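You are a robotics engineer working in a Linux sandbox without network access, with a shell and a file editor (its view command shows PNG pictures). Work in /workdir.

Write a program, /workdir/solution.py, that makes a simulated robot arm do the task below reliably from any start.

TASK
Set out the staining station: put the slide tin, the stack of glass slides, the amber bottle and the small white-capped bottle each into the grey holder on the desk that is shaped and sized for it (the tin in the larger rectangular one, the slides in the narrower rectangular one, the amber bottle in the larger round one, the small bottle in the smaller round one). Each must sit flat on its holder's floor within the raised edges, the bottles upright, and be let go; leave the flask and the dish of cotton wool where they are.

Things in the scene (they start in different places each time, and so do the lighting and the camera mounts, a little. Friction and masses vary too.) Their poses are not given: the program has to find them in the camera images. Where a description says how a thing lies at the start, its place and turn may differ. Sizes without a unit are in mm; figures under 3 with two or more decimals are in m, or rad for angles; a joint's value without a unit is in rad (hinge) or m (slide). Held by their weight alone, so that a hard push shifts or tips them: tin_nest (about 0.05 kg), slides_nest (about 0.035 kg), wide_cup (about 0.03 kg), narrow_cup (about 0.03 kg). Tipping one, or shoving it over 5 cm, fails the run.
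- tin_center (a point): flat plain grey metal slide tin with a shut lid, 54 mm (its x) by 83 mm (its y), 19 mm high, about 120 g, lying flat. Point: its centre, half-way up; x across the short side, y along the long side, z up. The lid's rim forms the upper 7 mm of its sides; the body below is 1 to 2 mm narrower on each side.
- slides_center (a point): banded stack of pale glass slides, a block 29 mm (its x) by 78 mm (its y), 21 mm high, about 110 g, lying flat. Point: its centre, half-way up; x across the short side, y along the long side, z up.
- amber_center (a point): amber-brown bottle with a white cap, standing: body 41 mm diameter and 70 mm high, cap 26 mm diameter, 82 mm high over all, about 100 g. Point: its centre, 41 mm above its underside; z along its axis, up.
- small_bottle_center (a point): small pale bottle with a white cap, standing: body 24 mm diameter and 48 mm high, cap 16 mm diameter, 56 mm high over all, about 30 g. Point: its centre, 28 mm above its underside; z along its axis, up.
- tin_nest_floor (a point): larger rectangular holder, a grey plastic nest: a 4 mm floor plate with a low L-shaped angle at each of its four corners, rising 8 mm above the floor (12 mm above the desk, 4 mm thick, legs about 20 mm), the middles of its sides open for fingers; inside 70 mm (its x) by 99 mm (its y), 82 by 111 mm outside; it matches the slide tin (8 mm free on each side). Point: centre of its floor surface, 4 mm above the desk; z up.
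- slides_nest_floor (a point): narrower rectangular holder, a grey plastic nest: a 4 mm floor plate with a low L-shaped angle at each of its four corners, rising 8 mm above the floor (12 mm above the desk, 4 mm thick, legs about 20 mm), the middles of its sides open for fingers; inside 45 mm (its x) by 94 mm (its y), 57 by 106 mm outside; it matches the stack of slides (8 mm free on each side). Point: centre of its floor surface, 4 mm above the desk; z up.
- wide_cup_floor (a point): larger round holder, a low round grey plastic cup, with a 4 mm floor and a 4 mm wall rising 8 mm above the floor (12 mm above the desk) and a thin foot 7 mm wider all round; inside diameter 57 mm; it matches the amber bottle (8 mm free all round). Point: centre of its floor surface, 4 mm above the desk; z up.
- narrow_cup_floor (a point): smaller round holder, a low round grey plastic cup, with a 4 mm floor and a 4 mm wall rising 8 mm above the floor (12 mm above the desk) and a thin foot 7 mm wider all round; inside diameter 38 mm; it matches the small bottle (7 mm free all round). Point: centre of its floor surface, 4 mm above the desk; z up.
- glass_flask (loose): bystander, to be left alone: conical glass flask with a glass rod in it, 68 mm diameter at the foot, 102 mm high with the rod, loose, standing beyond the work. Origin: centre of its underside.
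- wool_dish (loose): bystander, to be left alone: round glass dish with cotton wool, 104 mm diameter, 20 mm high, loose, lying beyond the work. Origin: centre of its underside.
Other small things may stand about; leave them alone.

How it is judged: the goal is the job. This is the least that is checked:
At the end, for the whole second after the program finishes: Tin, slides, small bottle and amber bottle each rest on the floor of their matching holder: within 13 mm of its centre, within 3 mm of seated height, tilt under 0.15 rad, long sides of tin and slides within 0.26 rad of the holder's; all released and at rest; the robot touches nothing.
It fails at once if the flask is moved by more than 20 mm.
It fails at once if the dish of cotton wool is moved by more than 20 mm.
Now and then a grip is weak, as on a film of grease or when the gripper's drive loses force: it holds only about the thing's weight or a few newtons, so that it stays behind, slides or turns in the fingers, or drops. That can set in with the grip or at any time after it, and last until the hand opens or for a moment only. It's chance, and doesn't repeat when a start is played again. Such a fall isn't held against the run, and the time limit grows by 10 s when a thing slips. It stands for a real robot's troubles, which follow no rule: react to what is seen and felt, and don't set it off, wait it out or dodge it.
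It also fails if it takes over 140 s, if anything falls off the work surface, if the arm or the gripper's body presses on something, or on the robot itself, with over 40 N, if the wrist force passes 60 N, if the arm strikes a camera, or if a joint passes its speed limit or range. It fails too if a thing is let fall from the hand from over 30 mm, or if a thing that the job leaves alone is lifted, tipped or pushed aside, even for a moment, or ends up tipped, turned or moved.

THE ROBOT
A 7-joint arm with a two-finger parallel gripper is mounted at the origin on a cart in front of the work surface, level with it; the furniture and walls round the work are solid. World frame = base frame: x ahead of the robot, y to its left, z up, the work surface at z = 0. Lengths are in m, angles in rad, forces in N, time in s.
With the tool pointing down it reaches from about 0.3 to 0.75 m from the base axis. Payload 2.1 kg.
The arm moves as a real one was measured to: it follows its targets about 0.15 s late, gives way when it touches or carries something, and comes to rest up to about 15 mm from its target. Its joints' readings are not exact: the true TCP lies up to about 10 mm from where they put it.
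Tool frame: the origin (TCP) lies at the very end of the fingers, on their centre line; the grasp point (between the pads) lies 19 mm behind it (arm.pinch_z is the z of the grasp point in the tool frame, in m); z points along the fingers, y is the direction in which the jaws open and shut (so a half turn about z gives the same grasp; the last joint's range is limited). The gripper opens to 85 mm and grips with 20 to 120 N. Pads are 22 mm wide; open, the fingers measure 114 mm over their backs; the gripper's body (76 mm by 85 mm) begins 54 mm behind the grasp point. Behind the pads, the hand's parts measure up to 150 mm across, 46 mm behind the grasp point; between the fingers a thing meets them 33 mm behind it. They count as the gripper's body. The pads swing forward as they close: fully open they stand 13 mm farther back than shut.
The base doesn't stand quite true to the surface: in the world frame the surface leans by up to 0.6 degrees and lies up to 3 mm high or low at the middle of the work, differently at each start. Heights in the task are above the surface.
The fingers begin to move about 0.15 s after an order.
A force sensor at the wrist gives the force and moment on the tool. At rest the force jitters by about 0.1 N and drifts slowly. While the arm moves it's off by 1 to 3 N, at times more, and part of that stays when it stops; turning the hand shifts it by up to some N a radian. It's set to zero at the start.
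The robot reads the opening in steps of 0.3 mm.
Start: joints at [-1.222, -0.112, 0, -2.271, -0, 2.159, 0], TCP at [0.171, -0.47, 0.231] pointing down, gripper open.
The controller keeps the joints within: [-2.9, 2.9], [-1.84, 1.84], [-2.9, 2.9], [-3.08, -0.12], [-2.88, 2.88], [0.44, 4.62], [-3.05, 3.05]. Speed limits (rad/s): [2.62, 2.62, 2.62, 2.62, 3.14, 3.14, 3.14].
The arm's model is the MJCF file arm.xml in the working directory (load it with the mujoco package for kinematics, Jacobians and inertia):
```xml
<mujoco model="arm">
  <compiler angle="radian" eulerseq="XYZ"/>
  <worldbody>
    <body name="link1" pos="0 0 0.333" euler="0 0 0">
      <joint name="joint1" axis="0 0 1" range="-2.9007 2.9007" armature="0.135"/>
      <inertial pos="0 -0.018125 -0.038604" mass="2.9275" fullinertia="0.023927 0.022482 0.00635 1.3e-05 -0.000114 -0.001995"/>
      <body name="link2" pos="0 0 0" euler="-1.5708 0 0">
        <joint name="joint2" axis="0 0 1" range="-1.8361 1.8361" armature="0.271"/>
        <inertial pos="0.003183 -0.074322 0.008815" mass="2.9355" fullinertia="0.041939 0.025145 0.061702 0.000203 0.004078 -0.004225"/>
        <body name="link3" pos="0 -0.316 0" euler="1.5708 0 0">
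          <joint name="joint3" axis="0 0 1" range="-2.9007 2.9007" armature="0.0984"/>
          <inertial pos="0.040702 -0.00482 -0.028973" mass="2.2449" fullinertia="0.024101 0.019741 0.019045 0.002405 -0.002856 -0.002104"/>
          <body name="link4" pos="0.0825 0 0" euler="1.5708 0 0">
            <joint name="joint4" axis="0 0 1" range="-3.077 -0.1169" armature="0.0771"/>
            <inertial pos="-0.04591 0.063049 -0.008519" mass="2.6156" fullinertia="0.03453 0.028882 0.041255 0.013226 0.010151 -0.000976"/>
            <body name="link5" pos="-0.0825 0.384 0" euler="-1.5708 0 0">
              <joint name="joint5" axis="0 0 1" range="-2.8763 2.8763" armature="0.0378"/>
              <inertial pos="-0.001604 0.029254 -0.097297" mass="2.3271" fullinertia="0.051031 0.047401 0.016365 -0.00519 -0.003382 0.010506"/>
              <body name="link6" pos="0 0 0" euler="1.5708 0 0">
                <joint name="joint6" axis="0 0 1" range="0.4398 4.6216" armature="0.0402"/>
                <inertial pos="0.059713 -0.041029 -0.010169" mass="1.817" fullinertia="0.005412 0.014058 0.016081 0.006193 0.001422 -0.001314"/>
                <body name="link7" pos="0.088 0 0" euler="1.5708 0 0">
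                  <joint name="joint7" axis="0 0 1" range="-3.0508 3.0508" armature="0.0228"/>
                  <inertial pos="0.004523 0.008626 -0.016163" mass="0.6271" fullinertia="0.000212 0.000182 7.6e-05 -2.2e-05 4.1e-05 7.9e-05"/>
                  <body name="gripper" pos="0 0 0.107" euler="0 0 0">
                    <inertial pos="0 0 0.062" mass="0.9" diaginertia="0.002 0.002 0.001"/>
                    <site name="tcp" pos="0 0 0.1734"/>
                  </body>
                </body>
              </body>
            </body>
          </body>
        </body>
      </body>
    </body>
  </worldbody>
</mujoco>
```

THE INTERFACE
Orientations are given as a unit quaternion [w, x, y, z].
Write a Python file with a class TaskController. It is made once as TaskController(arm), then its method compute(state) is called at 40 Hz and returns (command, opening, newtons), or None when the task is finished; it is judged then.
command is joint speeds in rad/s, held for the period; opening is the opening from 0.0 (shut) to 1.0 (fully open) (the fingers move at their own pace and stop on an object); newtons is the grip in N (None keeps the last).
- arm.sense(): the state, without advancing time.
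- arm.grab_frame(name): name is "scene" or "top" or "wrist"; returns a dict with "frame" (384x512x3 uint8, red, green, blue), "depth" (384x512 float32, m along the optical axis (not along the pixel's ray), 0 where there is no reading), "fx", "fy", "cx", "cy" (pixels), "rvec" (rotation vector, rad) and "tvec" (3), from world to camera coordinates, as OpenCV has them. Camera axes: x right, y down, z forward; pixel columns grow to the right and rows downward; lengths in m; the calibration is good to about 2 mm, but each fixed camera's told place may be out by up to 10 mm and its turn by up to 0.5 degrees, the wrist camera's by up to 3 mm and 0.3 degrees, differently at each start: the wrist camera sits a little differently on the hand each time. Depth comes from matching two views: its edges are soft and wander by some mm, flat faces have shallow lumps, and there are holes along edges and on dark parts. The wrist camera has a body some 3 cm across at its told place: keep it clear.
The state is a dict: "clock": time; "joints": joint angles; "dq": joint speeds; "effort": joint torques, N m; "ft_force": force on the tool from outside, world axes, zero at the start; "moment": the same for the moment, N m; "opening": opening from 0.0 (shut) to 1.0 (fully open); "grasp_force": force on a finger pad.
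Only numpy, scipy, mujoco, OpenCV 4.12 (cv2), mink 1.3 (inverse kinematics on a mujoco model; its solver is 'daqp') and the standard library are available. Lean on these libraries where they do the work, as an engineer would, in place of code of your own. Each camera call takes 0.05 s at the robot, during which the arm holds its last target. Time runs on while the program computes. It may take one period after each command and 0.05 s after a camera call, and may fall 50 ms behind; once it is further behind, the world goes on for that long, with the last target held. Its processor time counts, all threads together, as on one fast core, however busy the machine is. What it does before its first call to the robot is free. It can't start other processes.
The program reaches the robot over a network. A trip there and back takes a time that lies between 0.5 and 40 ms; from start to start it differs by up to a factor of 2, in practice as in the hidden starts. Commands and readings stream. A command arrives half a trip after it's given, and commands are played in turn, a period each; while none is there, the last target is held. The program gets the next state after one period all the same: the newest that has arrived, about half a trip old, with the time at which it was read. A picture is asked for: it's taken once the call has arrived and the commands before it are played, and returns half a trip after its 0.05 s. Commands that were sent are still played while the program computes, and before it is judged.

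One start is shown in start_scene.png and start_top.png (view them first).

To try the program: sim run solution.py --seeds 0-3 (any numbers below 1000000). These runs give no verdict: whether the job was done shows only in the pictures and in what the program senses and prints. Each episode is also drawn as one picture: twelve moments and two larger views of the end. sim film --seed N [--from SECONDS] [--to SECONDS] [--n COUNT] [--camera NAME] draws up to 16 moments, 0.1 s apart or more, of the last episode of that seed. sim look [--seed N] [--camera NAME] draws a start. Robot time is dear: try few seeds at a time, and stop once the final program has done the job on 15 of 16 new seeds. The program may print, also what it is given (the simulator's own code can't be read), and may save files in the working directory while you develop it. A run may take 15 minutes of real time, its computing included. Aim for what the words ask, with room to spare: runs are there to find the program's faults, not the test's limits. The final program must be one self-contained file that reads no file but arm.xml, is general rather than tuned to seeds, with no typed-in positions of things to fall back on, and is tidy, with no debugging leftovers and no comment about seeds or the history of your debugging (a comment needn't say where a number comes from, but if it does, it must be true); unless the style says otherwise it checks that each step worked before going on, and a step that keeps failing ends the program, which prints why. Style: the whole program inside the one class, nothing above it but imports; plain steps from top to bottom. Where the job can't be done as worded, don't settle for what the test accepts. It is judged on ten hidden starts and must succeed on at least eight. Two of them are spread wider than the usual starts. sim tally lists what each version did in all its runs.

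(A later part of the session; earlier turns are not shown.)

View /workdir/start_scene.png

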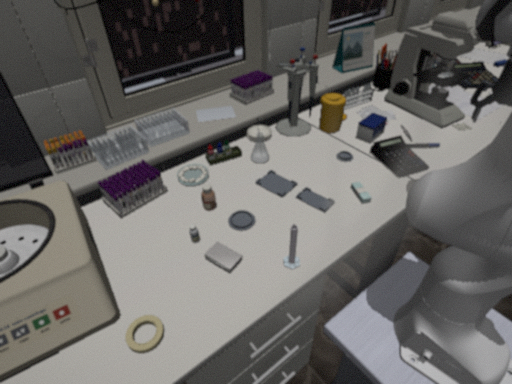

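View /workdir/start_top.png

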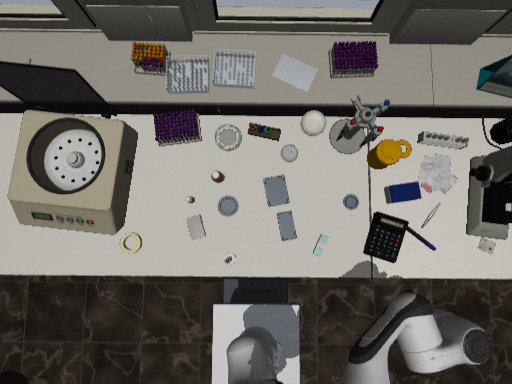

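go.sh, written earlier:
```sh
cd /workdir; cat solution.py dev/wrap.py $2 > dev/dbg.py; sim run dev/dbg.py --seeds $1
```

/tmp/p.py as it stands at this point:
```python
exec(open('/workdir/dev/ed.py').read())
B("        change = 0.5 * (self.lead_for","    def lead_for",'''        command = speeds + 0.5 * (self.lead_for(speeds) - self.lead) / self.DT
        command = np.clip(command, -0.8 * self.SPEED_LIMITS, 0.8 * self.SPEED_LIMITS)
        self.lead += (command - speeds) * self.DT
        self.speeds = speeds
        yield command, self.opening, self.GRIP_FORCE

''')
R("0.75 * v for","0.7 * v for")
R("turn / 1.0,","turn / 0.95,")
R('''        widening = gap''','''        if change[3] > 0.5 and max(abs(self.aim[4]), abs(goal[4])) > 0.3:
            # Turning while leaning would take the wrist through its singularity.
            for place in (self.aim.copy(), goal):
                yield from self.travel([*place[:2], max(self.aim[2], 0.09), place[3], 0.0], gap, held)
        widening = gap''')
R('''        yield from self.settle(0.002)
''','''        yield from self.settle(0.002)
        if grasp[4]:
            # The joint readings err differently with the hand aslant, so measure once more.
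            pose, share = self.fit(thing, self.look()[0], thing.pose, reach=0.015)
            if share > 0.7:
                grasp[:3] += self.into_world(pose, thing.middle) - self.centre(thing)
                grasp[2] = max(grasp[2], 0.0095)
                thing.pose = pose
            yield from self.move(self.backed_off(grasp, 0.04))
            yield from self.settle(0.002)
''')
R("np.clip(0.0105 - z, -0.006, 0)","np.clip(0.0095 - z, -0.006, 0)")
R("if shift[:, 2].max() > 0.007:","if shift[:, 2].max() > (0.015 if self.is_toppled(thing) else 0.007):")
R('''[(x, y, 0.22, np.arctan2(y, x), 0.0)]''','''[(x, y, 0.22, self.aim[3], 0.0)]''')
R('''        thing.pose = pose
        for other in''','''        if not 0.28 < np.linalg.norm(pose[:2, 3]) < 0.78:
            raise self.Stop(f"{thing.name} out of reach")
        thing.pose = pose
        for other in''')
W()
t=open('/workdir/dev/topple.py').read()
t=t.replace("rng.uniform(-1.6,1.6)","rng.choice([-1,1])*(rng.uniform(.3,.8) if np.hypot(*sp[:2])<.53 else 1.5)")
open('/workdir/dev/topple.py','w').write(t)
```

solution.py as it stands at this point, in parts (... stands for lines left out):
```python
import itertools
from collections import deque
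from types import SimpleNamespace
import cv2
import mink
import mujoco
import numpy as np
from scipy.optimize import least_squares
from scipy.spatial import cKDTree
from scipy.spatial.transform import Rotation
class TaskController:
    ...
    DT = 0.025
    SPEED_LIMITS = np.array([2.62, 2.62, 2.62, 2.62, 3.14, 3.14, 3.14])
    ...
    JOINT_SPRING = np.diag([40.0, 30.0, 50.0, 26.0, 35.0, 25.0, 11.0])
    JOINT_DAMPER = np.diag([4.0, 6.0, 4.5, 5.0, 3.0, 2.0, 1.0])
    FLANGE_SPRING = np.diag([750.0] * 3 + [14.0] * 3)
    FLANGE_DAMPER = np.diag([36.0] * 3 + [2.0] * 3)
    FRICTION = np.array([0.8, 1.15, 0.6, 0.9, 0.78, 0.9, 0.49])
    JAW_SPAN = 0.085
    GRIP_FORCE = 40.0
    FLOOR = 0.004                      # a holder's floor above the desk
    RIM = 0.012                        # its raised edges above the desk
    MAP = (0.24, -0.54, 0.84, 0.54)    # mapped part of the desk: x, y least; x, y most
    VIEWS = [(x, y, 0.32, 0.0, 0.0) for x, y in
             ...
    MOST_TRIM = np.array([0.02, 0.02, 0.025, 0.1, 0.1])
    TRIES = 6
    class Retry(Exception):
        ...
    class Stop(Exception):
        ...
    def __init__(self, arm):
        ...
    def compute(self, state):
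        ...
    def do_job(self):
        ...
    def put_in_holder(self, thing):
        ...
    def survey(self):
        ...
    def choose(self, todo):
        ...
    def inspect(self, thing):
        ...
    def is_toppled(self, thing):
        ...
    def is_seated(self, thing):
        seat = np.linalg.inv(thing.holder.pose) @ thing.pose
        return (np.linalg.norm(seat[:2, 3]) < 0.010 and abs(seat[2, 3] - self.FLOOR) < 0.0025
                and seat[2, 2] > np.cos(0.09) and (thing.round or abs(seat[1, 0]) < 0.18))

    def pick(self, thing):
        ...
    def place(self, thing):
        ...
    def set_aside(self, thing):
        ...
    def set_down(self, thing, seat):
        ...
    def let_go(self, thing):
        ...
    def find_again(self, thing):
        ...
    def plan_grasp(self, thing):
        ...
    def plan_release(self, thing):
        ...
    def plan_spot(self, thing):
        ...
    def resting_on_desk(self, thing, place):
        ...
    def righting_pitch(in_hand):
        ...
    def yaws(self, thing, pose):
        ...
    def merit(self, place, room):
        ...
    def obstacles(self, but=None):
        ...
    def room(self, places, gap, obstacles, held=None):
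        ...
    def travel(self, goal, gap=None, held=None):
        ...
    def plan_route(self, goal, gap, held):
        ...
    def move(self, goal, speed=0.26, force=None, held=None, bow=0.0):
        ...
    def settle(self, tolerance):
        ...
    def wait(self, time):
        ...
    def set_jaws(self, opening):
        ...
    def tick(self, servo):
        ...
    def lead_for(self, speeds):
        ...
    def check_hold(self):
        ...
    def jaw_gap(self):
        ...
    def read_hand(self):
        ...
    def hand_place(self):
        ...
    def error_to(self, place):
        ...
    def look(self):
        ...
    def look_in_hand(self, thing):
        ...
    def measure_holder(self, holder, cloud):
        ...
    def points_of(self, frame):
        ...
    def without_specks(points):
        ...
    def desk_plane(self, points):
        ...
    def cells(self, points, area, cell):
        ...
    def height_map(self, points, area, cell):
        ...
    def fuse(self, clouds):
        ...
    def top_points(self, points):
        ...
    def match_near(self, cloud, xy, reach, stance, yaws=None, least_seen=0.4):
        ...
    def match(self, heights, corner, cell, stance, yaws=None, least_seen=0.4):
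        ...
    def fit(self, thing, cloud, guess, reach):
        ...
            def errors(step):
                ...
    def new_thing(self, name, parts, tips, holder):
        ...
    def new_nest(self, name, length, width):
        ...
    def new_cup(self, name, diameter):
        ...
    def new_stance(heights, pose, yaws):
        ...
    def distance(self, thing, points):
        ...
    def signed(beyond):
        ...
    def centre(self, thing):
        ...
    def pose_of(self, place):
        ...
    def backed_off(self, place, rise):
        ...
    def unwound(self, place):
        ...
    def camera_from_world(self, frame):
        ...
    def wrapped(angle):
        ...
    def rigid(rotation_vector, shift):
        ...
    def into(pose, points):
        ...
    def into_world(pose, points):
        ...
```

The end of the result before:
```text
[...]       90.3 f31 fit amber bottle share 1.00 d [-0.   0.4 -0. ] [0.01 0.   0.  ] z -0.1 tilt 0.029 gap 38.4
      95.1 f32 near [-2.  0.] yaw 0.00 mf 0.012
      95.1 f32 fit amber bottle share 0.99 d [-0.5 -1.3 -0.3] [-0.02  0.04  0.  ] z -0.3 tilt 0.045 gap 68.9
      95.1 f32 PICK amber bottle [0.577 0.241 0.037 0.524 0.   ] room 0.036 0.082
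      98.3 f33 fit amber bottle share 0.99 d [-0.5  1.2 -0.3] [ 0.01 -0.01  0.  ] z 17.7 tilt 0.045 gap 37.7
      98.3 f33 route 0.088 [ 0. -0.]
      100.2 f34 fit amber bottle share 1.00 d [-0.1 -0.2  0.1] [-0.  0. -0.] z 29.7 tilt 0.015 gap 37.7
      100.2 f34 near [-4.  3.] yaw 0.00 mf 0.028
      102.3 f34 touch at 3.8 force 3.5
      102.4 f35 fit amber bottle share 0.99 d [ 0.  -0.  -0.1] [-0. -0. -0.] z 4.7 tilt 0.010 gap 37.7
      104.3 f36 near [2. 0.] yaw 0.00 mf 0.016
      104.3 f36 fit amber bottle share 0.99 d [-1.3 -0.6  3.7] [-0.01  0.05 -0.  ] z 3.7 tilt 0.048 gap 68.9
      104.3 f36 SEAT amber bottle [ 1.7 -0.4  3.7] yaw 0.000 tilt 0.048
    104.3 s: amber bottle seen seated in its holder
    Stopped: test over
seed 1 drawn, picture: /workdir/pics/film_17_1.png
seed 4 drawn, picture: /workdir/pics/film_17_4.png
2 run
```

```bash
cd /workdir; cat > /tmp/p.py <<'E'
exec(open('/workdir/dev/ed.py').read())
R('''                and seat[2, 2] > np.cos(0.09) and (thing.round or abs(seat[1, 0]) < 0.18))''','''                and seat[2, 2] > np.cos(0.12) and (thing.round or abs(seat[1, 0]) < 0.18))''')
W()
E
python /tmp/p.py; sed -n 1,480p solution.py
```

```bash
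cd /workdir; bash dev/go.sh 10-15 > data/o1.txt; grep -v -E "fit |near |touch|route|drawn" data/o1.txt
```

```text
import itertools
from collections import deque
from types import SimpleNamespace

import cv2
import mink
import mujoco
import numpy as np
from scipy.optimize import least_squares
from scipy.spatial import cKDTree
from scipy.spatial.transform import Rotation


class TaskController:
    """Sets the tin, the slides and the two bottles into their holders.

    Everything is measured in the wrist camera's depth, in a frame levelled on the desk.
    A place of the hand is (x, y, z, yaw, pitch), pitch being about the jaws' axis.
    A thing's or holder's frame is at the centre of its underside, x along its long side.
    The steps are generators that yield one command per period.
    """

    DT = 0.025
    SPEED_LIMITS = np.array([2.62, 2.62, 2.62, 2.62, 3.14, 3.14, 3.14])
    # The arm's spring, damper and dry friction, roughly as fitted to its logged torques.
    JOINT_SPRING = np.diag([40.0, 30.0, 50.0, 26.0, 35.0, 25.0, 11.0])
    JOINT_DAMPER = np.diag([4.0, 6.0, 4.5, 5.0, 3.0, 2.0, 1.0])
    FLANGE_SPRING = np.diag([750.0] * 3 + [14.0] * 3)
    FLANGE_DAMPER = np.diag([36.0] * 3 + [2.0] * 3)
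    FRICTION = np.array([0.8, 1.15, 0.6, 0.9, 0.78, 0.9, 0.49])
    JAW_SPAN = 0.085
    GRIP_FORCE = 40.0
    FLOOR = 0.004                      # a holder's floor above the desk
    RIM = 0.012                        # its raised edges above the desk
    MAP = (0.24, -0.54, 0.84, 0.54)    # mapped part of the desk: x, y least; x, y most
    VIEWS = [(x, y, 0.32, 0.0, 0.0) for x, y in
             ((0.39, -0.24), (0.39, 0.0), (0.39, 0.24), (0.55, 0.24), (0.55, 0.0), (0.55, -0.22))]
    MOST_TRIM = np.array([0.02, 0.02, 0.025, 0.1, 0.1])
    TRIES = 6

    class Retry(Exception):
        """A step did not work; the thing has to be looked for and taken again."""

    class Stop(Exception):
        """The job cannot go on."""

    def __init__(self, arm):
        cv2.setNumThreads(1)
        self.arm = arm
        self.rng = np.random.default_rng(0)

        # A part is (bottom, top, half length, half width) or (bottom, top, radius).
        # `tips` is how far above the underside the finger tips go.
        self.things = [
            self.new_thing("tin", tips=0.001, holder=self.new_nest("tin nest", 0.099, 0.070),
                           parts=[(0, 0.019, 0.040, 0.0255), (0.012, 0.019, 0.0415, 0.027)]),
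            self.new_thing("slides", tips=0.003, holder=self.new_nest("slides nest", 0.094, 0.045),
                           parts=[(0, 0.021, 0.039, 0.0145)]),
            self.new_thing("small bottle", tips=0.018, holder=self.new_cup("narrow cup", 0.038),
                           parts=[(0, 0.041, 0.012), (0, 0.056, 0.008)]),
            self.new_thing("amber bottle", tips=0.037, holder=self.new_cup("wide cup", 0.057),
                           parts=[(0, 0.057, 0.0205), (0, 0.082, 0.013)]),
        ]

        model = mujoco.MjModel.from_xml_path("arm.xml")
        self.reading = mink.Configuration(model)
        self.target = mink.Configuration(model)
        self.hand_task = mink.FrameTask("tcp", "site", position_cost=1.0, orientation_cost=0.3)
        self.posture_task = mink.PostureTask(model, cost=[0, 0, 0.01, 0, 0, 0, 0], gain=0.05)
        self.posture_task.set_target(np.zeros(7))
        speeds = {f"joint{i + 1}": 0.7 * v for i, v in enumerate(self.SPEED_LIMITS)}
        self.limits = [mink.ConfigurationLimit(model, min_distance_from_limits=0.05),
                       mink.VelocityLimit(model, speeds)]

        self.state = None
        self.lean = np.eye(3)           # turn from the joint readings' frame to the desk's
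        self.desk_z = 0.0               # the desk's height under the hand, by the readings
        self.aim = None                 # the place the hand is meant to be at
        self.trim = np.zeros(5)         # added to the aim to make up for friction and sag
        self.lead = np.zeros(7)         # how far the joint targets run ahead of the path
        self.speeds = np.zeros(7)
        self.trail = deque(maxlen=6)    # the aims over the time by which the arm lags
        self.forces = deque(maxlen=3)
        self.opening = 1.0
        self.mount = None               # the hand in the wrist camera's frame
        self.scenery = None             # points on top of all but the four things
        self.job = self.do_job()

    def compute(self, state):
        self.state = state
        self.forces.append(np.array(state["ft_force"]))
        try:
            return next(self.job, None)
        except self.Stop as reason:
            print(f"Stopped: {reason}")
            return None

    # ---------------------------------------------------------------- the job

    def do_job(self):
        yield from self.survey()
        while todo := [thing for thing in self.things if not thing.done]:
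            thing = self.choose(todo)
            thing.tries += 1
            if thing.tries > self.TRIES:
                raise self.Stop(f"{thing.name} not in its holder after {self.TRIES} tries")
            try:
                yield from self.put_in_holder(thing)
                thing.done = True
                print(f"{self.state['clock']:.1f} s: {thing.name} seen seated in its holder")
            except self.Retry as reason:
                print(f"{self.state['clock']:.1f} s: {thing.name} to be tried again: {reason}")
                yield from self.find_again(thing)
        yield from self.move([*self.aim[:2], max(self.aim[2], 0.16), *self.aim[3:]])
        yield from self.wait(0.3)
        print("The staining station is set out.")

    def put_in_holder(self, thing):
        yield from self.inspect(thing)
        # A toppled bottle is stood up first; it may have to be turned before that.
        for _ in range(2):
            if self.is_toppled(thing):
                yield from self.pick(thing)
                yield from self.set_aside(thing)
                yield from self.inspect(thing)
        if self.is_toppled(thing):
            raise self.Retry("it still lies on its side")
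        if not self.is_seated(thing):
            yield from self.pick(thing)
            yield from self.place(thing)
            yield from self.inspect(thing)
        if not self.is_seated(thing):
            raise self.Retry("it does not sit flat in its holder")

    def survey(self):
        """Look over the desk; find the things, the holders and what stands in the way."""
        self.target.update(self.state["joints"])
        self.aim = self.hand_place()
        self.mount = self.camera_from_world(self.arm.grab_frame("wrist")) @ self.read_hand()
        overhead, sound = self.points_of(self.arm.grab_frame("top"))
        clouds = []
        for view in self.VIEWS:
            yield from self.move(view)
            yield from self.wait(0.25)
            clouds.append(self.look()[0])

        heights = self.fuse(clouds)
        for item in self.things + [thing.holder for thing in self.things]:
            item.pose, misfit = self.match(heights, self.MAP[:2], 0.003, item.stances[0])
            if misfit > 0.3:
                raise self.Stop(f"the {item.name} is not to be seen on the desk")

        # The overhead camera adds the tall things whose tops the wrist camera misses.
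        x, z = overhead[..., 0], overhead[..., 2]
        tall = overhead[sound & (x > 0.4) & (z > 0.14) & (z < 0.5)]
        points = np.vstack([self.top_points(self.without_specks(np.vstack(clouds))),
                            self.top_points(tall)])
        for thing in self.things:
            points = points[self.distance(thing, self.into(thing.pose, points)) > 0.012]
        self.scenery = points

    def choose(self, todo):
        """The first thing of the order of work that leaves the hand most room throughout."""
        poses = [thing.pose for thing in todo]
        known, best = {}, None
        for order in itertools.permutations(todo):
            rooms = []
            for count, thing in enumerate(order):
                case = thing.name, frozenset(other.name for other in order[:count])
                if case not in known:
                    known[case] = min(self.plan_grasp(thing)[2], self.plan_release(thing)[1], 0.012)
                rooms.append(known[case])
                thing.pose = thing.holder.pose @ self.rigid([0, 0, 0], [0, 0, self.FLOOR])
            for thing, pose in zip(todo, poses):
                thing.pose = pose
            if best is None or sorted(rooms) > best[0]:
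                best = sorted(rooms), order[0]
        return best[1]

    def inspect(self, thing):
        """Hover over the thing and measure how it lies."""
        hover, gap, _ = self.plan_grasp(thing)
        top = self.into_world(thing.pose, thing.surface)[:, 2].max()
        hover[[0, 1, 2, 4]] = *self.centre(thing)[:2], max(top + 0.03, 0.07), 0.0
        while hover[2] < 0.2 and self.room([hover], gap, self.obstacles()) < 0.008:
            hover[2] += 0.01
        yield from self.travel(hover, gap)
        yield from self.wait(0.25)
        cloud, _ = self.look()
        stance = thing.stances[int(self.is_toppled(thing))]
        pose, misfit = self.match_near(cloud, hover[:2], 0.03, stance)
        if misfit > 0.35:
            raise self.Retry("it is not where it was expected")
        pose, share = self.fit(thing, cloud, pose, reach=0.01)
        if share < 0.7:
            raise self.Retry("what lies there does not have its shape")
        thing.pose = pose

    def is_toppled(self, thing):
        return thing.round and thing.pose[2, 2] < 0.7

    def is_seated(self, thing):
        seat = np.linalg.inv(thing.holder.pose) @ thing.pose
        return (np.linalg.norm(seat[:2, 3]) < 0.010 and abs(seat[2, 3] - self.FLOOR) < 0.0025
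                and seat[2, 2] > np.cos(0.12) and (thing.round or abs(seat[1, 0]) < 0.18))

    def pick(self, thing):
        """Grip the thing, lift it a little and see that it has come along."""
        grasp, gap, room = self.plan_grasp(thing)
        if min(room, self.plan_release(thing)[1]) < 0.0:
            raise self.Retry("there is no room for the hand round it or its holder")
        yield from self.travel(self.backed_off(grasp, self.aim[2] - grasp[2]), gap)
        yield from self.settle(0.002)
        if grasp[4]:
            # The joint readings err differently with the hand aslant, so measure once more.
            pose, share = self.fit(thing, self.look()[0], thing.pose, reach=0.015)
            if share > 0.7:
                grasp[:3] += self.into_world(pose, thing.middle) - self.centre(thing)
                grasp[2] = max(grasp[2], 0.0095)
                thing.pose = pose
            yield from self.move(self.backed_off(grasp, 0.04))
            yield from self.settle(0.002)
        touched = yield from self.move(grasp, speed=0.06, force=10.0)
        if touched and self.hand_place()[2] > grasp[2] + 0.004:
            yield from self.move(self.backed_off(grasp, 0.07))
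            raise self.Retry("the fingers met something on the way down")
        if not touched:
            yield from self.settle(0.0015)

        yield from self.set_jaws(0.0)
        if abs(self.jaw_gap() - thing.width) > 0.005:
            yield from self.let_go(thing)
            raise self.Retry("the fingers did not close on it")
        gripped = np.linalg.inv(self.pose_of(self.hand_place())) @ thing.pose
        gripped[1, 3] -= self.into_world(gripped, thing.middle)[1]
        thing.in_hand = gripped

        grasp = self.aim.copy()
        yield from self.move(grasp + [0, 0, 0.02, 0, 0], speed=0.05, held=thing)
        yield from self.wait(0.2)
        self.look_in_hand(thing)
        shift = self.into_world(thing.in_hand, thing.surface) - self.into_world(gripped, thing.surface)
        if shift[:, 2].max() > (0.015 if self.is_toppled(thing) else 0.007):
            yield from self.move(grasp, speed=0.03, force=5.0)
            yield from self.let_go(thing)
            raise self.Retry("it slid in the fingers")

    def place(self, thing):
        """Carry the thing over its holder, line the two up, set it down and let go."""
        for _ in range(2):
            seat, _ = self.plan_release(thing)
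            yield from self.travel(seat + [0, 0, 0.03, 0, 0], held=thing)
            yield from self.wait(0.25)
            self.measure_holder(thing.holder, self.look_in_hand(thing))
            seat, _ = self.plan_release(thing)
            lowest = yield from self.set_down(thing, seat)
            if lowest < self.FLOOR + 0.0025 and thing.pose[2, 2] > np.cos(0.15 if thing.round else 0.45):
                break
        yield from self.let_go(thing)

    def set_aside(self, thing):
        """Put a toppled bottle on a free spot: standing if it is held aslant, else turned."""
        spot = self.plan_spot(thing)
        yield from self.travel(spot + [0, 0, 0.03, 0, 0], held=thing)
        yield from self.wait(0.25)
        self.look_in_hand(thing)
        yield from self.set_down(thing, self.resting_on_desk(thing, spot))
        yield from self.let_go(thing)

    def set_down(self, thing, seat):
        """Lower the thing until it touches; tell how high its lowest point is seen to be."""
        touched = yield from self.move(seat + [0, 0, 0.015, 0, 0], speed=0.05, force=8.0, held=thing)
        if not touched:
            yield from self.settle(0.001)
            yield from self.move(seat - [0, 0, 0.004, 0, 0], speed=0.014, force=3.5, held=thing)
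        yield from self.wait(0.1)
        self.look_in_hand(thing)
        return self.into_world(thing.pose, thing.surface)[:, 2].min()

    def let_go(self, thing):
        """Open just clear of the thing and draw the hand back."""
        gap = min(max(self.jaw_gap(), thing.width) + 0.018, self.JAW_SPAN)
        yield from self.set_jaws(gap / self.JAW_SPAN)
        thing.in_hand = None
        top = self.into_world(thing.pose, thing.surface)[:, 2].max()
        yield from self.move(self.backed_off(self.aim, max(top + 0.025 - self.aim[2], 0.02)), speed=0.1)

    def find_again(self, thing):
        """Look for a thing that may have fallen: below the hand first, then all over.
        Whatever it may have knocked is checked again afterwards."""
        thing.in_hand = None
        x, y = self.aim[:2]
        others = self.obstacles(thing)
        others = cKDTree(others[others[:, 2] > self.RIM + 0.004])
        for view in [(x, y, 0.22, self.aim[3], 0.0)] + self.VIEWS:
            yield from self.travel(view, self.JAW_SPAN)
            yield from self.wait(0.4)
            cloud, _ = self.look()
            cloud = cloud[np.isinf(others.query(cloud, distance_upper_bound=0.008)[0])]
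            heights = self.height_map(cloud, self.MAP, 0.003)
            pose, misfit = min((self.match(heights, self.MAP[:2], 0.003, stance, least_seen=0.6)
                                for stance in thing.stances), key=lambda found: found[1])
            if misfit < 0.3:
                pose, share = self.fit(thing, cloud, pose, reach=0.01)
                if share > 0.75:
                    break
        else:
            raise self.Stop(f"{thing.name} not found again, or it lies in a way the hand cannot use")
        if not 0.28 < np.linalg.norm(pose[:2, 3]) < 0.78:
            raise self.Stop(f"{thing.name} out of reach")
        thing.pose = pose
        for other in self.things:
            if np.linalg.norm(other.pose[:2, 3] - [(x, y), pose[:2, 3]], axis=1).min() < 0.1:
                other.done = False

    # ---------------------------------------------------------------- planning

    def plan_grasp(self, thing):
        """The roomiest way to take the thing: the hand's place, the jaws' gap, the room."""
        x, y, z = self.centre(thing)
        if self.is_toppled(thing):
            # Taken aslant from the cap's side, a bottle stands up when the hand pitches over.
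            yaw = np.arctan2(-thing.pose[1, 2], -thing.pose[0, 2])
            aslant = self.backed_off(np.array([x, y, z, yaw, -np.pi / 4]), np.clip(0.0095 - z, -0.006, 0))
            options = [aslant] + [[x, y, z - 0.009, yaw + turn, 0.0] for turn in (0, np.pi)]
        else:
            z = self.into_world(thing.pose, [0, 0, thing.tips])[2]
            options = [[x, y, z, yaw, 0.0] for yaw in self.yaws(thing, thing.pose)]
        obstacles = self.obstacles(thing)
        plans = []
        for option, free in itertools.product(options, (0.028, 0.016)):
            place = self.unwound(option)
            gap = min(thing.width + free, self.JAW_SPAN)
            room = self.room([place], gap, obstacles)
            stands_it_up = place[4] != 0 and room > 0.005
            plans.append((self.merit(place, room) + 0.2 * free + 0.1 * stands_it_up, place, gap, room))
        return max(plans, key=lambda plan: plan[0])[1:]

    def plan_release(self, thing):
        """The roomiest place of the hand that seats the thing in its holder, and the room."""
        held = thing.in_hand
        if held is None:
            held = np.linalg.inv(self.pose_of([0, 0, thing.tips, 0, 0]))
        pitch = self.righting_pitch(held)
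        long_side = self.pose_of([0, 0, 0, 0, pitch])[:3, :3] @ held[:3, 0]
        twist = 0.0 if thing.round else np.arctan2(long_side[1], long_side[0])
        floor = thing.holder.pose[:3, 3] + [0, 0, self.FLOOR]
        obstacles = self.obstacles(thing)
        own = (obstacles[:, 2] < self.RIM + 0.004) & (
            np.linalg.norm(obstacles[:, :2] - floor[:2], axis=1) < thing.holder.radius + 0.008)
        plans = []
        for yaw in self.yaws(thing, thing.holder.pose):
            turn = self.pose_of([0, 0, 0, yaw - twist, pitch])[:3, :3]
            place = self.unwound([*(floor - turn @ held[:3, 3]), yaw - twist, pitch])
            room = self.room([place], thing.width + 0.018, obstacles[~own])
            plans.append((self.merit(place, room), place, room))
        return max(plans, key=lambda plan: plan[0])[1:]

    def plan_spot(self, thing):
        """A place on bare desk for a toppled bottle, the hand turned across the arm's heading,
        which is the way that it can lean anywhere."""
        aslant = abs(self.aim[4]) > 0.3
        obstacles = self.obstacles(thing)
        holders = [other.holder for other in self.things]
        plans = []
        for x, y, side in itertools.product(np.arange(0.40, 0.62, 0.03), np.arange(-0.3, 0.31, 0.03), (-1, 1)):
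            if any(np.linalg.norm(h.pose[:2, 3] - [x, y]) < h.radius + 0.03 for h in holders):
                continue
            yaw = np.arctan2(y, x) + side * np.pi / 2
            place = self.resting_on_desk(thing, [x, y, 0.0, yaw, np.pi / 4 * aslant])
            room = self.room([place], thing.width + 0.028, obstacles, thing)
            if not aslant:
                next_grasp = [x, y, 0.012, yaw + np.pi * (thing.in_hand[0, 2] > 0), -np.pi / 4]
                room = min(room, self.room([np.array(next_grasp)], thing.width + 0.028, obstacles))
            way = np.linalg.norm(place[:2] - self.aim[:2]) + 0.05 * abs(yaw - self.aim[3])
            plans.append((min(room, 0.025) - 0.03 * way, place))
        return max(plans, key=lambda plan: plan[0])[1]

    def resting_on_desk(self, thing, place):
        """The place, at the height at which the held thing touches; upright if held aslant."""
        pitch = self.righting_pitch(thing.in_hand) if place[4] else 0.0
        place = np.array([*place[:2], 0.0, place[3], pitch])
        place[2] = -self.into_world(self.pose_of(place) @ thing.in_hand, thing.surface)[:, 2].min()
        return place

    @staticmethod
    def righting_pitch(in_hand):
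        return -np.arctan2(in_hand[0, 2], -in_hand[2, 2])

    def yaws(self, thing, pose):
        if thing.round:
            return np.arange(24) * np.pi / 12
        return np.arctan2(pose[1, 0], pose[0, 0]) + np.array([0, np.pi])

    def merit(self, place, room):
        """Reach counts most; then room; then a wrist near its middle and a short turn."""
        wrist = place[3] - np.arctan2(place[1], place[0])
        outward, sideways = 0.28 * np.sin(place[4]) * np.array([np.cos(wrist), np.sin(wrist)])
        reach = np.hypot(np.hypot(*place[:2]) + outward, sideways)
        reachable = abs(wrist) < 2.5 and (abs(place[4]) < 0.3 or (outward > -0.07 and 0.34 < reach < 0.74))
        return reachable + min(room, 0.02) - 0.002 * (abs(wrist) + abs(place[3] - self.aim[3]))

    def obstacles(self, but=None):
        return np.vstack([self.scenery] + [self.into_world(thing.pose, thing.surface)
                                           for thing in self.things if thing is not but])

    def room(self, places, gap, obstacles, held=None):
        """Least distance from the obstacles to the hand, and to all that lies behind it."""
        # Each block: centre x, centre y, half x, half y, z of its front, in the tool frame.
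        blocks = [(0, 0, 0.012, gap / 2 + 0.015, 0.0),
                  (0, 0, 0.020, max(gap / 2 + 0.033, 0.064), -0.042),
                  (0, 0, 0.040, 0.045, -0.070),
                  (-0.065, -0.010, 0.030, 0.025, -0.120),
                  (0, 0, 0.055, 0.055, -0.165)]
        if held is not None:
            body = self.into_world(held.in_hand, held.surface)
            low, high = body.min(0), body.max(0)
            blocks.append((*(low + high)[:2] / 2, *(high - low)[:2] / 2, high[2]))
        blocks = np.array(blocks)
        least = 0.1
        for place in places:
            near = np.linalg.norm(obstacles[:, :2] - place[:2], axis=1) < 0.14 + 0.3 * abs(place[4])
            points = self.into(self.pose_of(place), obstacles[near])[:, None]
            beyond = np.dstack([np.abs(points[..., :2] - blocks[:, :2]) - blocks[:, 2:4],
                                points[..., 2] - blocks[:, 4]])
            least = self.signed(beyond).min(initial=least)
        return least

    # ---------------------------------------------------------------- moving

    def travel(self, goal, gap=None, held=None):
        """Go up as far as needed to clear what stands between, across, and down to the goal,
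        arriving with the jaws at `gap` or with the `held` thing."""
        goal = np.array(goal, float)
        change = np.abs(goal - self.aim)
        if change[3] > 0.5 and max(abs(self.aim[4]), abs(goal[4])) > 0.3:
            # Turning while leaning would take the wrist through its singularity.
            for place in (self.aim.copy(), goal):
                yield from self.travel([*place[:2], max(self.aim[2], 0.09), place[3], 0.0], gap, held)
        widening = gap is not None and gap > self.jaw_gap() + 0.015
        height, bow = max(self.aim[2], goal[2]), np.zeros(5)
        if change[:2].max() > 0.02 or change[3:].max() > 0.2 or widening:
            width = held.width if held else max(gap, self.jaw_gap())
            height, bow = self.plan_route(goal, width, held)
        speed = 0.18 if held else 0.26
        yield from self.move([*self.aim[:2], height, *self.aim[3:]], speed, held=held)
        if gap is not None:
            self.opening = gap / self.JAW_SPAN
        yield from self.move([*goal[:2], height, *goal[3:]], speed, held=held, bow=bow)
        yield from self.move(goal, speed, held=held)

    def plan_route(self, goal, gap, held):
        """The lowest clear way across: its height, and how far it bows to one side.
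        A held thing goes round tall things where it can, so that a fall would be short."""
        obstacles = self.obstacles(held)
        change = goal - self.aim
        count = int(max(np.abs(change[:2]).max() / 0.015, np.abs(change[3:]).max() / 0.15)) + 2
        shares = np.linspace(0, 1, count)[:, None]
        aside = np.array([-change[1], change[0], 0, 0, 0])
        for height in np.arange(max(self.aim[2], goal[2]), 0.34, 0.015):
            for bend in (0, 0.12, -0.12, 0.25, -0.25) if held else (0,):
                path = self.aim + change * shares + bend * aside * 4 * shares * (1 - shares)
                path[:, 2] = height
                inside = path[:, 0].min() > 0.35 and np.hypot(*path[:, :2].T).max() < 0.72
                if (inside or not bend) and self.room(path, gap, obstacles, held) > 0.022:
                    return height, bend * aside
        return 0.34, np.zeros(5)

    def move(self, goal, speed=0.26, force=None, held=None, bow=0.0):
        """Go smoothly to the goal; tell whether an upward push of `force` ended the move."""
        start, change = self.aim.copy(), np.array(goal) - self.aim
        length = np.linalg.norm(change[:3]) + np.linalg.norm(bow)
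        swing = np.arctan2(goal[1], goal[0]) - np.arctan2(start[1], start[0])
        turn = max(abs(change[3] - swing), 1.3 * abs(swing), 1.6 * abs(change[4]))
        time = max(length / speed, 2.4 * np.sqrt(length), turn / 0.95, 0.7 * np.sqrt(turn))
        count = int(np.ceil(time / self.DT))
        at_rest = np.mean(self.forces, axis=0)
        for step in range(1, count + 1 + (self.trail.maxlen if force else 0)):
            share = min(step / max(count, 1), 1.0)
            share = share ** 3 * (10 - 15 * share + 6 * share ** 2)
```

```text
seed 10: ran (65.45 s, 2.02 s of it while the program computed)
  peaks (forces smoothed over 0.04 s; joint_speed as a share of its limit): {'wrist_N': 8.73, 'joint_speed': 0.58}
  printed:
    tag 66729084
      13.2 f8 PICK tin [6.430e-01 1.940e-01 1.000e-03 1.726e+00 0.000e+00] room 0.058 0.049
      23.6 f12 SEAT tin [-1.2 -1.9  4.4] yaw -0.021 tilt 0.002
    23.6 s: tin seen seated in its holder
      25.3 f13 PICK slides [ 0.702 -0.114  0.002  0.946  0.   ] room 0.033 0.100
      37.1 f17 SEAT slides [ 1.5 -1.7  3.2] yaw -0.016 tilt 0.002
    37.1 s: slides seen seated in its holder
      39.8 f18 PICK small bottle [ 0.538 -0.278  0.018  0.     0.   ] room 0.029 0.013
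      49.7 f22 SEAT small bottle [-0.4 -0.1  4.3] yaw 0.000 tilt 0.028
    49.7 s: small bottle seen seated in its holder
      53.7 f23 PICK amber bottle [ 0.618  0.317  0.037 -0.     0.   ] room 0.067 0.039
      63.3 f27 SEAT amber bottle [ 1.  -0.6  3.9] yaw 0.000 tilt 0.045
    63.3 s: amber bottle seen seated in its holder
    The staining station is set out.
seed 11: ran (63.8 s, 1.97 s of it while the program computed)
  peaks (forces smoothed over 0.04 s; joint_speed as a share of its limit): {'wrist_N': 9.1, 'joint_speed': 0.59}
  printed:
    tag 66740515
      12.5 f8 PICK tin [ 0.574 -0.201  0.001  0.862  0.   ] room 0.026 0.025
      22.8 f12 SEAT tin [ 0.2 -0.8  4.3] yaw -0.007 tilt 0.002
    22.8 s: tin seen seated in its holder
      24.8 f13 PICK slides [0.528 0.374 0.002 1.284 0.   ] room 0.045 0.030
      35.1 f17 SEAT slides [-0.2 -0.6  3.2] yaw 0.024 tilt 0.004
    35.1 s: slides seen seated in its holder
      37.3 f18 PICK small bottle [0.36  0.377 0.018 0.524 0.   ] room 0.026 0.026
      50.6 f22 SEAT small bottle [-0.8 -1.   4.1] yaw 0.000 tilt 0.047
    50.6 s: small bottle seen seated in its holder
      52.6 f23 PICK amber bottle [ 0.367 -0.295  0.037  0.     0.   ] room 0.038 0.100
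      61.6 f27 SEAT amber bottle [0.2 0.  3.7] yaw 0.000 tilt 0.042
    61.6 s: amber bottle seen seated in its holder
    The staining station is set out.
seed 12: ran (65.65 s, 2.49 s of it while the program computed)
  peaks (forces smoothed over 0.04 s; joint_speed as a share of its limit): {'wrist_N': 7.92, 'joint_speed': 0.47}
  printed:
    tag 66720431
      12.7 f8 PICK tin [ 0.404 -0.316  0.001 -0.133  0.   ] room 0.036 0.097
      24.9 f12 SEAT tin [-0.4  1.   4.3] yaw -0.021 tilt 0.002
    24.9 s: tin seen seated in its holder
      26.5 f13 PICK slides [ 0.611  0.22   0.002 -1.046  0.   ] room 0.046 0.047
      38.1 f17 SEAT slides [ 1.3 -0.2  3.2] yaw 0.003 tilt 0.002
    38.1 s: slides seen seated in its holder
      39.9 f18 PICK small bottle [ 0.505 -0.056  0.018 -0.524  0.   ] room 0.023 0.048
      50.6 f22 SEAT small bottle [ 0.8 -0.2  4.2] yaw 0.000 tilt 0.056
    50.6 s: small bottle seen seated in its holder
      52.8 f23 PICK amber bottle [0.46  0.013 0.037 0.262 0.   ] room 0.061 0.031
      63.4 f27 SEAT amber bottle [0.1 0.7 3.7] yaw 0.000 tilt 0.044
    63.4 s: amber bottle seen seated in its holder
    The staining station is set out.
seed 13: ran (64.07 s, 1.95 s of it while the program computed)
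  peaks (forces smoothed over 0.04 s; joint_speed as a share of its limit): {'wrist_N': 8.14, 'joint_speed': 0.58}
  printed:
    tag 66740516
      12.7 f8 PICK tin [ 6.20e-01 -2.61e-01  1.00e-03  1.02e+00  0.00e+00] room 0.049 0.076
      24.3 f12 SEAT tin [-0.6 -1.6  4.5] yaw 0.010 tilt 0.003
    24.3 s: tin seen seated in its holder
      26.0 f13 PICK slides [ 0.653  0.099  0.002 -0.023  0.   ] room 0.061 0.057
      36.2 f17 SEAT slides [-0.7 -2.7  3.3] yaw -0.009 tilt 0.007
    36.2 s: slides seen seated in its holder
      38.1 f18 PICK small bottle [ 0.549 -0.321  0.018 -0.524  0.   ] room 0.100 0.037
      50.5 f22 SEAT small bottle [ 0.2 -0.3  4.4] yaw 0.000 tilt 0.050
    50.5 s: small bottle seen seated in its holder
      52.4 f23 PICK amber bottle [0.457 0.102 0.037 0.262 0.   ] room 0.038 0.100
      61.8 f27 SEAT amber bottle [ 0.6 -0.5  4. ] yaw 0.000 tilt 0.039
    61.8 s: amber bottle seen seated in its holder
    The staining station is set out.
seed 14: ran (66.26 s, 2.23 s of it while the program computed)
  peaks (forces smoothed over 0.04 s; joint_speed as a share of its limit): {'wrist_N': 6.46, 'joint_speed': 0.56}
  printed:
    tag 73911143
      12.7 f8 PICK tin [ 6.960e-01 -5.600e-02  1.000e-03  1.292e+00  0.000e+00] room 0.019 0.044
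      22.4 f12 SEAT tin [ 1.1 -0.4  4.4] yaw -0.011 tilt 0.003
    22.4 s: tin seen seated in its holder
      24.0 f13 PICK slides [0.489 0.297 0.002 0.317 0.   ] room 0.038 0.070
      35.7 f17 SEAT slides [-1.1  0.1  3.2] yaw 0.014 tilt 0.006
    35.7 s: slides seen seated in its holder
      39.2 f18 PICK small bottle [0.546 0.396 0.018 0.785 0.   ] room 0.020 0.051
      52.0 f22 SEAT small bottle [-0.2  0.7  4.2] yaw 0.000 tilt 0.032
    52.0 s: small bottle seen seated in its holder
      53.6 f23 PICK amber bottle [ 0.447 -0.206  0.037 -0.524  0.   ] room 0.065 0.075
      64.0 f27 SEAT amber bottle [-0.  -0.8  3.9] yaw 0.000 tilt 0.037
    64.0 s: amber bottle seen seated in its holder
    The staining station is set out.
seed 15: ran (61.72 s, 1.94 s of it while the program computed)
  peaks (forces smoothed over 0.04 s; joint_speed as a share of its limit): {'wrist_N': 9.05, 'joint_speed': 0.46}
  printed:
    tag 74287200
      13.5 f8 PICK tin [ 0.387  0.26   0.001 -0.081  0.   ] room 0.100 0.070
      23.4 f12 SEAT tin [-1.3  0.9  4.4] yaw 0.022 tilt 0.002
    23.4 s: tin seen seated in its holder
      25.0 f13 PICK slides [ 0.45  -0.096  0.002 -0.144  0.   ] room 0.038 0.029
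      34.6 f17 SEAT slides [0.1 4.4 3.3] yaw -0.015 tilt 0.003
    34.6 s: slides seen seated in its holder
      36.4 f18 PICK small bottle [ 0.501 -0.264  0.018 -0.262  0.   ] room 0.069 0.025
      47.4 f22 SEAT small bottle [-1.  -0.7  4.4] yaw 0.000 tilt 0.023
    47.4 s: small bottle seen seated in its holder
      48.8 f23 PICK amber bottle [0.659 0.219 0.037 0.262 0.   ] room 0.053 0.050
      59.5 f27 SEAT amber bottle [ 0.3 -1.3  3.9] yaw 0.000 tilt 0.042
    59.5 s: amber bottle seen seated in its holder
    The staining station is set out.
6 run
```

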